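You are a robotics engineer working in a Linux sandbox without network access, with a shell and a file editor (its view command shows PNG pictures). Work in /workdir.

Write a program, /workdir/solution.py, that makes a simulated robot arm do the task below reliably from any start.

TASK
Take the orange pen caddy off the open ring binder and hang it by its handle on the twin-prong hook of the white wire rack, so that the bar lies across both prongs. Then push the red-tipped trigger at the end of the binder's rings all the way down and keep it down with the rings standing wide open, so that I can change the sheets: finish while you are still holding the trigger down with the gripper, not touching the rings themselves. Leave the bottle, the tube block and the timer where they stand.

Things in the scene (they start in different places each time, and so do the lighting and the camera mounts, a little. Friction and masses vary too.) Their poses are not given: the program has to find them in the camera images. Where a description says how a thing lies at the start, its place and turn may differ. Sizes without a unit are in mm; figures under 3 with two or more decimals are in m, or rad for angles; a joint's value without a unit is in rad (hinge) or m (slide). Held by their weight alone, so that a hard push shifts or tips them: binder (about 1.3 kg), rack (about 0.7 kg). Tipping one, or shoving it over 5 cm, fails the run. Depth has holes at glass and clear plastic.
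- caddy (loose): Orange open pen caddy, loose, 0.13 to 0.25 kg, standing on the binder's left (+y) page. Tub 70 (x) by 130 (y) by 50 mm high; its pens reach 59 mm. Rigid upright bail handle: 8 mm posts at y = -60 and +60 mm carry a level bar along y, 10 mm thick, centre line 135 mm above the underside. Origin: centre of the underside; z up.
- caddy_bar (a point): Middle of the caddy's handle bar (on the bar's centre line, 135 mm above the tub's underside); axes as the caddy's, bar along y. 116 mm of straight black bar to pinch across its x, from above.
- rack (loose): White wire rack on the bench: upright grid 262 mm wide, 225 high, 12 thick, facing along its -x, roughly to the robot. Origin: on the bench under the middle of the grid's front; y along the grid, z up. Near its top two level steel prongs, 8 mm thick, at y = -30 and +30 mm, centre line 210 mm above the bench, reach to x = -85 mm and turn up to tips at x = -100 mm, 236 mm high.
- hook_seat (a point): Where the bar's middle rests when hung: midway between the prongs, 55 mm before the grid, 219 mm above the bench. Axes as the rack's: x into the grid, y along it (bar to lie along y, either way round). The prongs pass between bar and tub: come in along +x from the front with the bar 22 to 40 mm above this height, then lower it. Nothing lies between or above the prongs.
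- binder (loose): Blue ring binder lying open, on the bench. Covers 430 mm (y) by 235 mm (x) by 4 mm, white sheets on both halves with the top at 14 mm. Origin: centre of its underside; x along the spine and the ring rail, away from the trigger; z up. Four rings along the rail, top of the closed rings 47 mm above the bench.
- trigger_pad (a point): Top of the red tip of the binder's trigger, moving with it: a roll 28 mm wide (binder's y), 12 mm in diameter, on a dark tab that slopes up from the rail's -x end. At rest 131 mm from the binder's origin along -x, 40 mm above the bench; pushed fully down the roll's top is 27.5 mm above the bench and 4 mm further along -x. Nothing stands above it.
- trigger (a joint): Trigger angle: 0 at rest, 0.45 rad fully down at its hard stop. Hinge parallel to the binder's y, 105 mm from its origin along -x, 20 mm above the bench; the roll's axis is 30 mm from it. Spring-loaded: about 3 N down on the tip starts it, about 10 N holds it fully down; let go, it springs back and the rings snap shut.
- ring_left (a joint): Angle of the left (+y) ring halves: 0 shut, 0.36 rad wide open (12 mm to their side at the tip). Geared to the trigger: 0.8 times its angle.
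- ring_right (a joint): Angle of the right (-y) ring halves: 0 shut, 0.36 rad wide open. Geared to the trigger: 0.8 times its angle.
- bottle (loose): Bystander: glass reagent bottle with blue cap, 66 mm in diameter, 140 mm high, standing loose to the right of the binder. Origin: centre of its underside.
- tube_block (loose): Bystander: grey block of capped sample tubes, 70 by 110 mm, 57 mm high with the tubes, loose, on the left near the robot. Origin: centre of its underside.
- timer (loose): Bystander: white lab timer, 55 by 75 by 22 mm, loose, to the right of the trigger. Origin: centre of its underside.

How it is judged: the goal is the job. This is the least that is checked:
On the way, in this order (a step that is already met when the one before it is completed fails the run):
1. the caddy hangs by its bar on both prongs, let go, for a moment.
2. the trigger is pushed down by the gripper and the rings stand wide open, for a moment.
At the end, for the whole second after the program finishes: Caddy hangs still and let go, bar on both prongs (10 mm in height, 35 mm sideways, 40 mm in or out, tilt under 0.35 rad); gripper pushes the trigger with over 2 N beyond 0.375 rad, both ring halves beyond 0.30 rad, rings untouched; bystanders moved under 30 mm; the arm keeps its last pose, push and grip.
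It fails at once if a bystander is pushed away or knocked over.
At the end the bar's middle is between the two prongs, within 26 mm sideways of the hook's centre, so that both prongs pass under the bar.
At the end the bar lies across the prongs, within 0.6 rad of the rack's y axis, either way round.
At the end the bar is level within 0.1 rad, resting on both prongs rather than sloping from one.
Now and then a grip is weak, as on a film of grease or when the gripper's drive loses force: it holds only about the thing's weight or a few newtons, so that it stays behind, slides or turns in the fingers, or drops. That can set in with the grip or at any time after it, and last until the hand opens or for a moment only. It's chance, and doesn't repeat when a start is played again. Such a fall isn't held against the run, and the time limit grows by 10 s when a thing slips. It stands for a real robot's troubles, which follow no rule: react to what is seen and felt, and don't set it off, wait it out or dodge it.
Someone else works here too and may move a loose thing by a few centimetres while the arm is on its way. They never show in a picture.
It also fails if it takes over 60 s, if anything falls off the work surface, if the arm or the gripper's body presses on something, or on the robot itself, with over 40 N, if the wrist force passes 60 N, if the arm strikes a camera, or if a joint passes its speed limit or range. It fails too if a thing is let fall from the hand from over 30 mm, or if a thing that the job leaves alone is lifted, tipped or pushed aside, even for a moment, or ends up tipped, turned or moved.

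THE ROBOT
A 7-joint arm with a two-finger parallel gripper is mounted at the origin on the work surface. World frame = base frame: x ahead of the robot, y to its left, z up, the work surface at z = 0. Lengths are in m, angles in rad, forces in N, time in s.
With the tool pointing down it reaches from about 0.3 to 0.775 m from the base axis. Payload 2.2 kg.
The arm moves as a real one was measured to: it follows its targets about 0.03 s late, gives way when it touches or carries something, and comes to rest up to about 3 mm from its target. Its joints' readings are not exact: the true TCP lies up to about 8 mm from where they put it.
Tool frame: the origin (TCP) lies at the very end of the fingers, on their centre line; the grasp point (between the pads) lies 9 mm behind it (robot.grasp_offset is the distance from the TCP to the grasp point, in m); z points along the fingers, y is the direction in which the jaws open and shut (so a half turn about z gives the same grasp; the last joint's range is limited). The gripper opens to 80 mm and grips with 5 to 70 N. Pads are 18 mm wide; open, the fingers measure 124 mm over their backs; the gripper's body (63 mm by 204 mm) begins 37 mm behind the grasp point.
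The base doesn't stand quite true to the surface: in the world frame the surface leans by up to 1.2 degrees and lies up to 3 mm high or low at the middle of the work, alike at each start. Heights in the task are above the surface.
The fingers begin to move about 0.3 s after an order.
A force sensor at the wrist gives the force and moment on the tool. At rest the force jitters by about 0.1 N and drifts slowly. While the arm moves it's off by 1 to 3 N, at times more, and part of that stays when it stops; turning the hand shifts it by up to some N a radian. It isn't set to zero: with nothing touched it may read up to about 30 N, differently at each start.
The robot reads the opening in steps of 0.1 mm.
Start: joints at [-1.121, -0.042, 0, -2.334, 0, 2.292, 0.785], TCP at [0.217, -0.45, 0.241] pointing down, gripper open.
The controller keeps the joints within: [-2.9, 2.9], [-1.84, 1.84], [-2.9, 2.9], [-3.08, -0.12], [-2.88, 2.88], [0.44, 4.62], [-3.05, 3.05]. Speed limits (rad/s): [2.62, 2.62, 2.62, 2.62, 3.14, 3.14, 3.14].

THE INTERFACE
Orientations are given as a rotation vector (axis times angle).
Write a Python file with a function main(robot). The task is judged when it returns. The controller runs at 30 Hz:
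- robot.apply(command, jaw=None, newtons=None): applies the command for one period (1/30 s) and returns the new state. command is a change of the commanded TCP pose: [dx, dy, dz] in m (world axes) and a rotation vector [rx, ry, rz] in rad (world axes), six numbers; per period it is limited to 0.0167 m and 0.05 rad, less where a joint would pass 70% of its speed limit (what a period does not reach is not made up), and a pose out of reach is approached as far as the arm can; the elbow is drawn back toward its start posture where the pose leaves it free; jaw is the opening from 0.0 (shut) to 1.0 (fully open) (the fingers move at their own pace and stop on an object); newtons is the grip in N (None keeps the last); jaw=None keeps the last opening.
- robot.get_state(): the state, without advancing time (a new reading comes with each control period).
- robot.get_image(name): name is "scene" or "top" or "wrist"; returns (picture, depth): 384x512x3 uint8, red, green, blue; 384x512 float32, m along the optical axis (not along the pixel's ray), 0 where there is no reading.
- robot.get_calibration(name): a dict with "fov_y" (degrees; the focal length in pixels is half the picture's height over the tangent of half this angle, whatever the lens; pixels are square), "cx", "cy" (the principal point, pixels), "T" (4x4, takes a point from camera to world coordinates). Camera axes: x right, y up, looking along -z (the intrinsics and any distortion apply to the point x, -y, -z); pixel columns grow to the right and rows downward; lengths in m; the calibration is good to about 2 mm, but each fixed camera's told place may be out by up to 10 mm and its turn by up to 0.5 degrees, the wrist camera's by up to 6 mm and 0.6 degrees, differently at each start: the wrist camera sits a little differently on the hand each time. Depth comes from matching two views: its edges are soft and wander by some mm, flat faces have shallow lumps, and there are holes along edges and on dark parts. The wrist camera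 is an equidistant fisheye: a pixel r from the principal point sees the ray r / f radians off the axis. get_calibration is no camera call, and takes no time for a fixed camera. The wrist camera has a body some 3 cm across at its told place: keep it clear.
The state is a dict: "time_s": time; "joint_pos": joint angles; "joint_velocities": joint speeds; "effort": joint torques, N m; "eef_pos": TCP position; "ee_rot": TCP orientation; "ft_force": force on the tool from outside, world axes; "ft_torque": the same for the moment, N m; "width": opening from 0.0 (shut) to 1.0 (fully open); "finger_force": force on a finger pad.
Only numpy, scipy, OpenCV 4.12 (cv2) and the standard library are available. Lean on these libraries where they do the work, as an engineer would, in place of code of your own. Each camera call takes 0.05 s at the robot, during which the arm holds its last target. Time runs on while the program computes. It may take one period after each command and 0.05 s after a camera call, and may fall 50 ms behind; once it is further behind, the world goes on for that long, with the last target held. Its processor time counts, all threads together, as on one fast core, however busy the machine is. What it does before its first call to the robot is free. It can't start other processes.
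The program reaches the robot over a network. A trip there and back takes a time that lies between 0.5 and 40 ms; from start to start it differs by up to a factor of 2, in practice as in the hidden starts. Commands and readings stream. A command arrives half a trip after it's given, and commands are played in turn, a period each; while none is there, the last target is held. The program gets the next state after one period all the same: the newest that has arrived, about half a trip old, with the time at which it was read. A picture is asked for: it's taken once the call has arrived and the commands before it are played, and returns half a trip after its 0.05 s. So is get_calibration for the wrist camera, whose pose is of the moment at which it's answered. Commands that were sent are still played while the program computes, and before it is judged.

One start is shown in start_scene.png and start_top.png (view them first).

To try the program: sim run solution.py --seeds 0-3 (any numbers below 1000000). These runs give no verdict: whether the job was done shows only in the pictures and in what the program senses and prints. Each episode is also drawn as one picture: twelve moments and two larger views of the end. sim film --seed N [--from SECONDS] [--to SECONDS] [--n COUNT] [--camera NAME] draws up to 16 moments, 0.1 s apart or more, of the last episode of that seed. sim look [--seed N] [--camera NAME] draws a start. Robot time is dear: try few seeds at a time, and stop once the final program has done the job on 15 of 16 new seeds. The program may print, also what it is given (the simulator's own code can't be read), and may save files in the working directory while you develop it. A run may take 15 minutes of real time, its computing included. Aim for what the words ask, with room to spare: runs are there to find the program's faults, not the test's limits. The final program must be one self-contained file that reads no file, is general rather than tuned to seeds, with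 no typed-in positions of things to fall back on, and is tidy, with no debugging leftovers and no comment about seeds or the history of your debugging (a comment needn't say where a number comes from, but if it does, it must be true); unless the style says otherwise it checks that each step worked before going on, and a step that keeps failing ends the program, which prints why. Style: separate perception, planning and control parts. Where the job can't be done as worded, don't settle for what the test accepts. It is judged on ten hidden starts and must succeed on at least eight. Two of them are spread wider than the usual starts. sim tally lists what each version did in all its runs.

View /workdir/start_scene.png

View /workdir/start_top.png

```bash
cd /workdir; ls -la; sim --help; sim run --help; sim look --help; sim film --help; nproc; python3 -V
```

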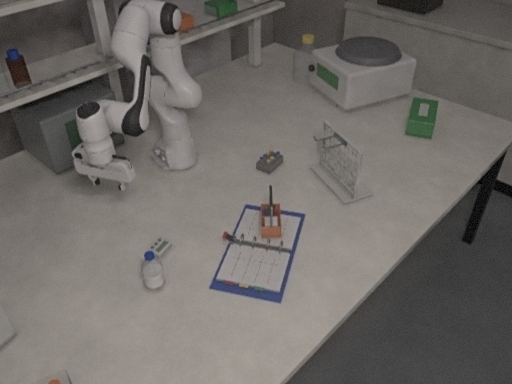

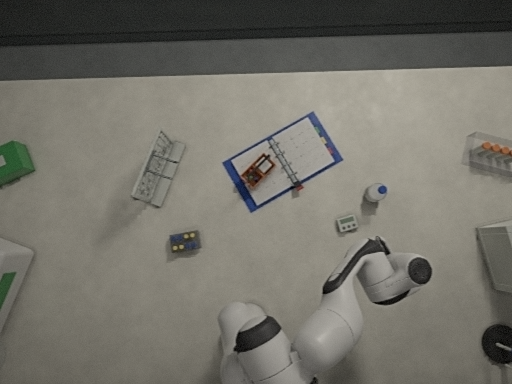

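```text
total 508
drwxr-xr-x  3 agent agent   4096 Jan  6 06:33 .
drwxr-xr-x 23 root  root    4096 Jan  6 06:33 ..
drwxr-xr-x  2 agent agent   4096 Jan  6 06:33 pics
-rw-r--r--  1 agent agent 254658 Jan  1  1970 start_scene.png
-rw-r--r--  1 agent agent 248505 Jan  1  1970 start_top.png
usage: sim [-h] {run,look,film,tally} ...

positional arguments:
  {run,look,film,tally}

options:
  -h, --help            show this help message and exit
usage: sim run [-h] [--seeds SEEDS] [--film] program

positional arguments:
  program

options:
  -h, --help     show this help message and exit
  --seeds SEEDS
  --film
usage: sim look [-h] [--seed SEED] [--camera CAMERA]

options:
  -h, --help       show this help message and exit
  --seed SEED
  --camera CAMERA
usage: sim film [-h] [--seed SEED] [--from START] [--to STOP] [--n N]
                [--camera CAMERA]

options:
  -h, --help       show this help message and exit
  --seed SEED
  --from START
  --to STOP
  --n N
  --camera CAMERA
4
Python 3.13.15
```

```bash
cd /workdir; mkdir -p dev; cat > dev/cap.py <<'E'
import numpy as np, pickle, time, os
def main(robot):
    s=robot.get_state(); print(s); print([a for a in dir(robot) if not a.startswith('_')], robot.grasp_offset)
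    d={'state':s}
    for n in ('top','scene','wrist'):
        d[n]=(robot.get_image(n),robot.get_calibration(n)); print(n,d[n][1])
    i=0
    while os.path.exists(f'/workdir/dev/cap{i}.pkl'): i+=1
    pickle.dump(d,open(f'/workdir/dev/cap{i}.pkl','wb'))
    print(robot.get_state()['time_s'])
E
sim run dev/cap.py --seeds 0-0; ls dev pics; sim tally; python3 -c "import matplotlib" ; pip list 2>/dev/null
```

```text
seed 0: ran (1.47 s)
  peaks (forces smoothed over 0.04 s; joint_speed as a share of its limit): {'wrist_N': 0.04, 'joint_speed': 0.0}
  printed:
    {'time_s': 0.0, 'joint_pos': array([-1.12110271e+00, -4.18039275e-02,  1.04759906e-04, -2.33583206e+00,
            3.59144040e-05,  2.29214353e+00,  7.85421464e-01]), 'joint_velocities': array([-1.63655459e-03, -5.83063664e-04, -1.04098361e-03, -1.67419925e-05,
            7.97480517e-04,  2.62324552e-03,  3.21682960e-04]), 'effort': array([ -0.06503217, -27.60974213,  -0.02867072,  21.33428269,
             0.45352708,   2.53378026,   0.13891084]), 'eef_pos': array([ 0.21708261, -0.44961885,  0.24051874]), 'ee_rot': array([-2.65999152e+00,  1.66961954e+00,  2.48774115e-03]), 'ft_force': array([ 2.54304399,  4.81518985, -8.0608153 ]), 'ft_torque': array([ 0.14546481, -0.01277372,  0.03668562]), 'finger_force': 0.0, 'width': 1.0}
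    ['MotionError', 'apply', 'get_calibration', 'get_image', 'get_state', 'grasp_offset'] 0.0088
    top {'fov_y': 52.6386321193428, 'cx': 252.9467458759838, 'cy': 191.53381299581227, 'T': array([[-0.01022115,  0.98892431, -0.14806833,  0.28168735],
           [-0.99985549, -0.00809596,  0.01494838, -0.02856074],
           [ 0.01358406,  0.14819973,  0.98886415,  1.53016445],
           [ 0.        ,  0.        ,  0.        ,  1.        ]])}
    scene {'fov_y': 43.5240104658411, 'cx': 253.58749055790537, 'cy': 187.05994017850458, 'T': array([[ 7.18065740e-01, -4.34497203e-01,  5.43685363e-01,
             1.42271386e+00],
           [ 6.95974637e-01,  4.49351926e-01, -5.60091200e-01,
            -1.00825112e+00],
           [-9.48005166e-04,  7.80573525e-01,  6.25063256e-01,
             1.24207253e+00],
           [ 0.00000000e+00,  0.00000000e+00,  0.00000000e+00,
             1.00000000e+00]])}
    wrist {'fov_y': 65.70646984690485, 'cx': 258.8024993696267, 'cy': 190.05646876658048, 'T': array([[-9.00780976e-01,  4.06758657e-01,  1.52121753e-01,
             2.48129004e-01],
           [-4.34273614e-01, -8.43908484e-01, -3.14999840e-01,
            -5.18369955e-01],
           [ 2.47925614e-04, -3.49808327e-01,  9.36821260e-01,
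             3.33031748e-01],
           [ 0.00000000e+00,  0.00000000e+00,  0.00000000e+00,
             1.00000000e+00]])}
    0.1667
1 run
dev:
cap.py
cap0.pkl

pics:
version 1, dev/cap.py: 1 runs, on seeds 0; peak wrist force 0 N, highest fall 0 mm, largest shift of a thing to be left alone 0 mm
The program as it stands hasn't run.
Traceback (most recent call last):
  File "<string>", line 1, in <module>
    import matplotlib
ModuleNotFoundError: No module named 'matplotlib'
```

```bash
cd /workdir; for s in 1 2 3 4 5 6 7 8; do sim look --seed $s --camera top; done; ls pics; python3 -c "
import pickle,cv2,numpy as np
d=pickle.load(open('dev/cap0.pkl','rb'))
rows=[]
for n in ('top','scene','wrist'):
    im,z=d[n][0]
    lo,hi=np.percentile(z[z>0],[1,90])
    c=cv2.applyColorMap(np.uint8(np.clip((z-lo)/(hi-lo),0,1)*255),cv2.COLORMAP_JET);c[z==0]=0
    rows.append(np.hstack([im[...,::-1],c]))
cv2.imwrite('dev/v.png',np.vstack(rows))
"
```

View /workdir/dev/v.png

```text
picture: /workdir/pics/look_1.png
picture: /workdir/pics/look_2.png
picture: /workdir/pics/look_3.png
picture: /workdir/pics/look_4.png
picture: /workdir/pics/look_5.png
picture: /workdir/pics/look_6.png
picture: /workdir/pics/look_7.png
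picture: /workdir/pics/look_8.png
look_1.png
look_2.png
look_3.png
look_4.png
look_5.png
look_6.png
look_7.png
look_8.png
```

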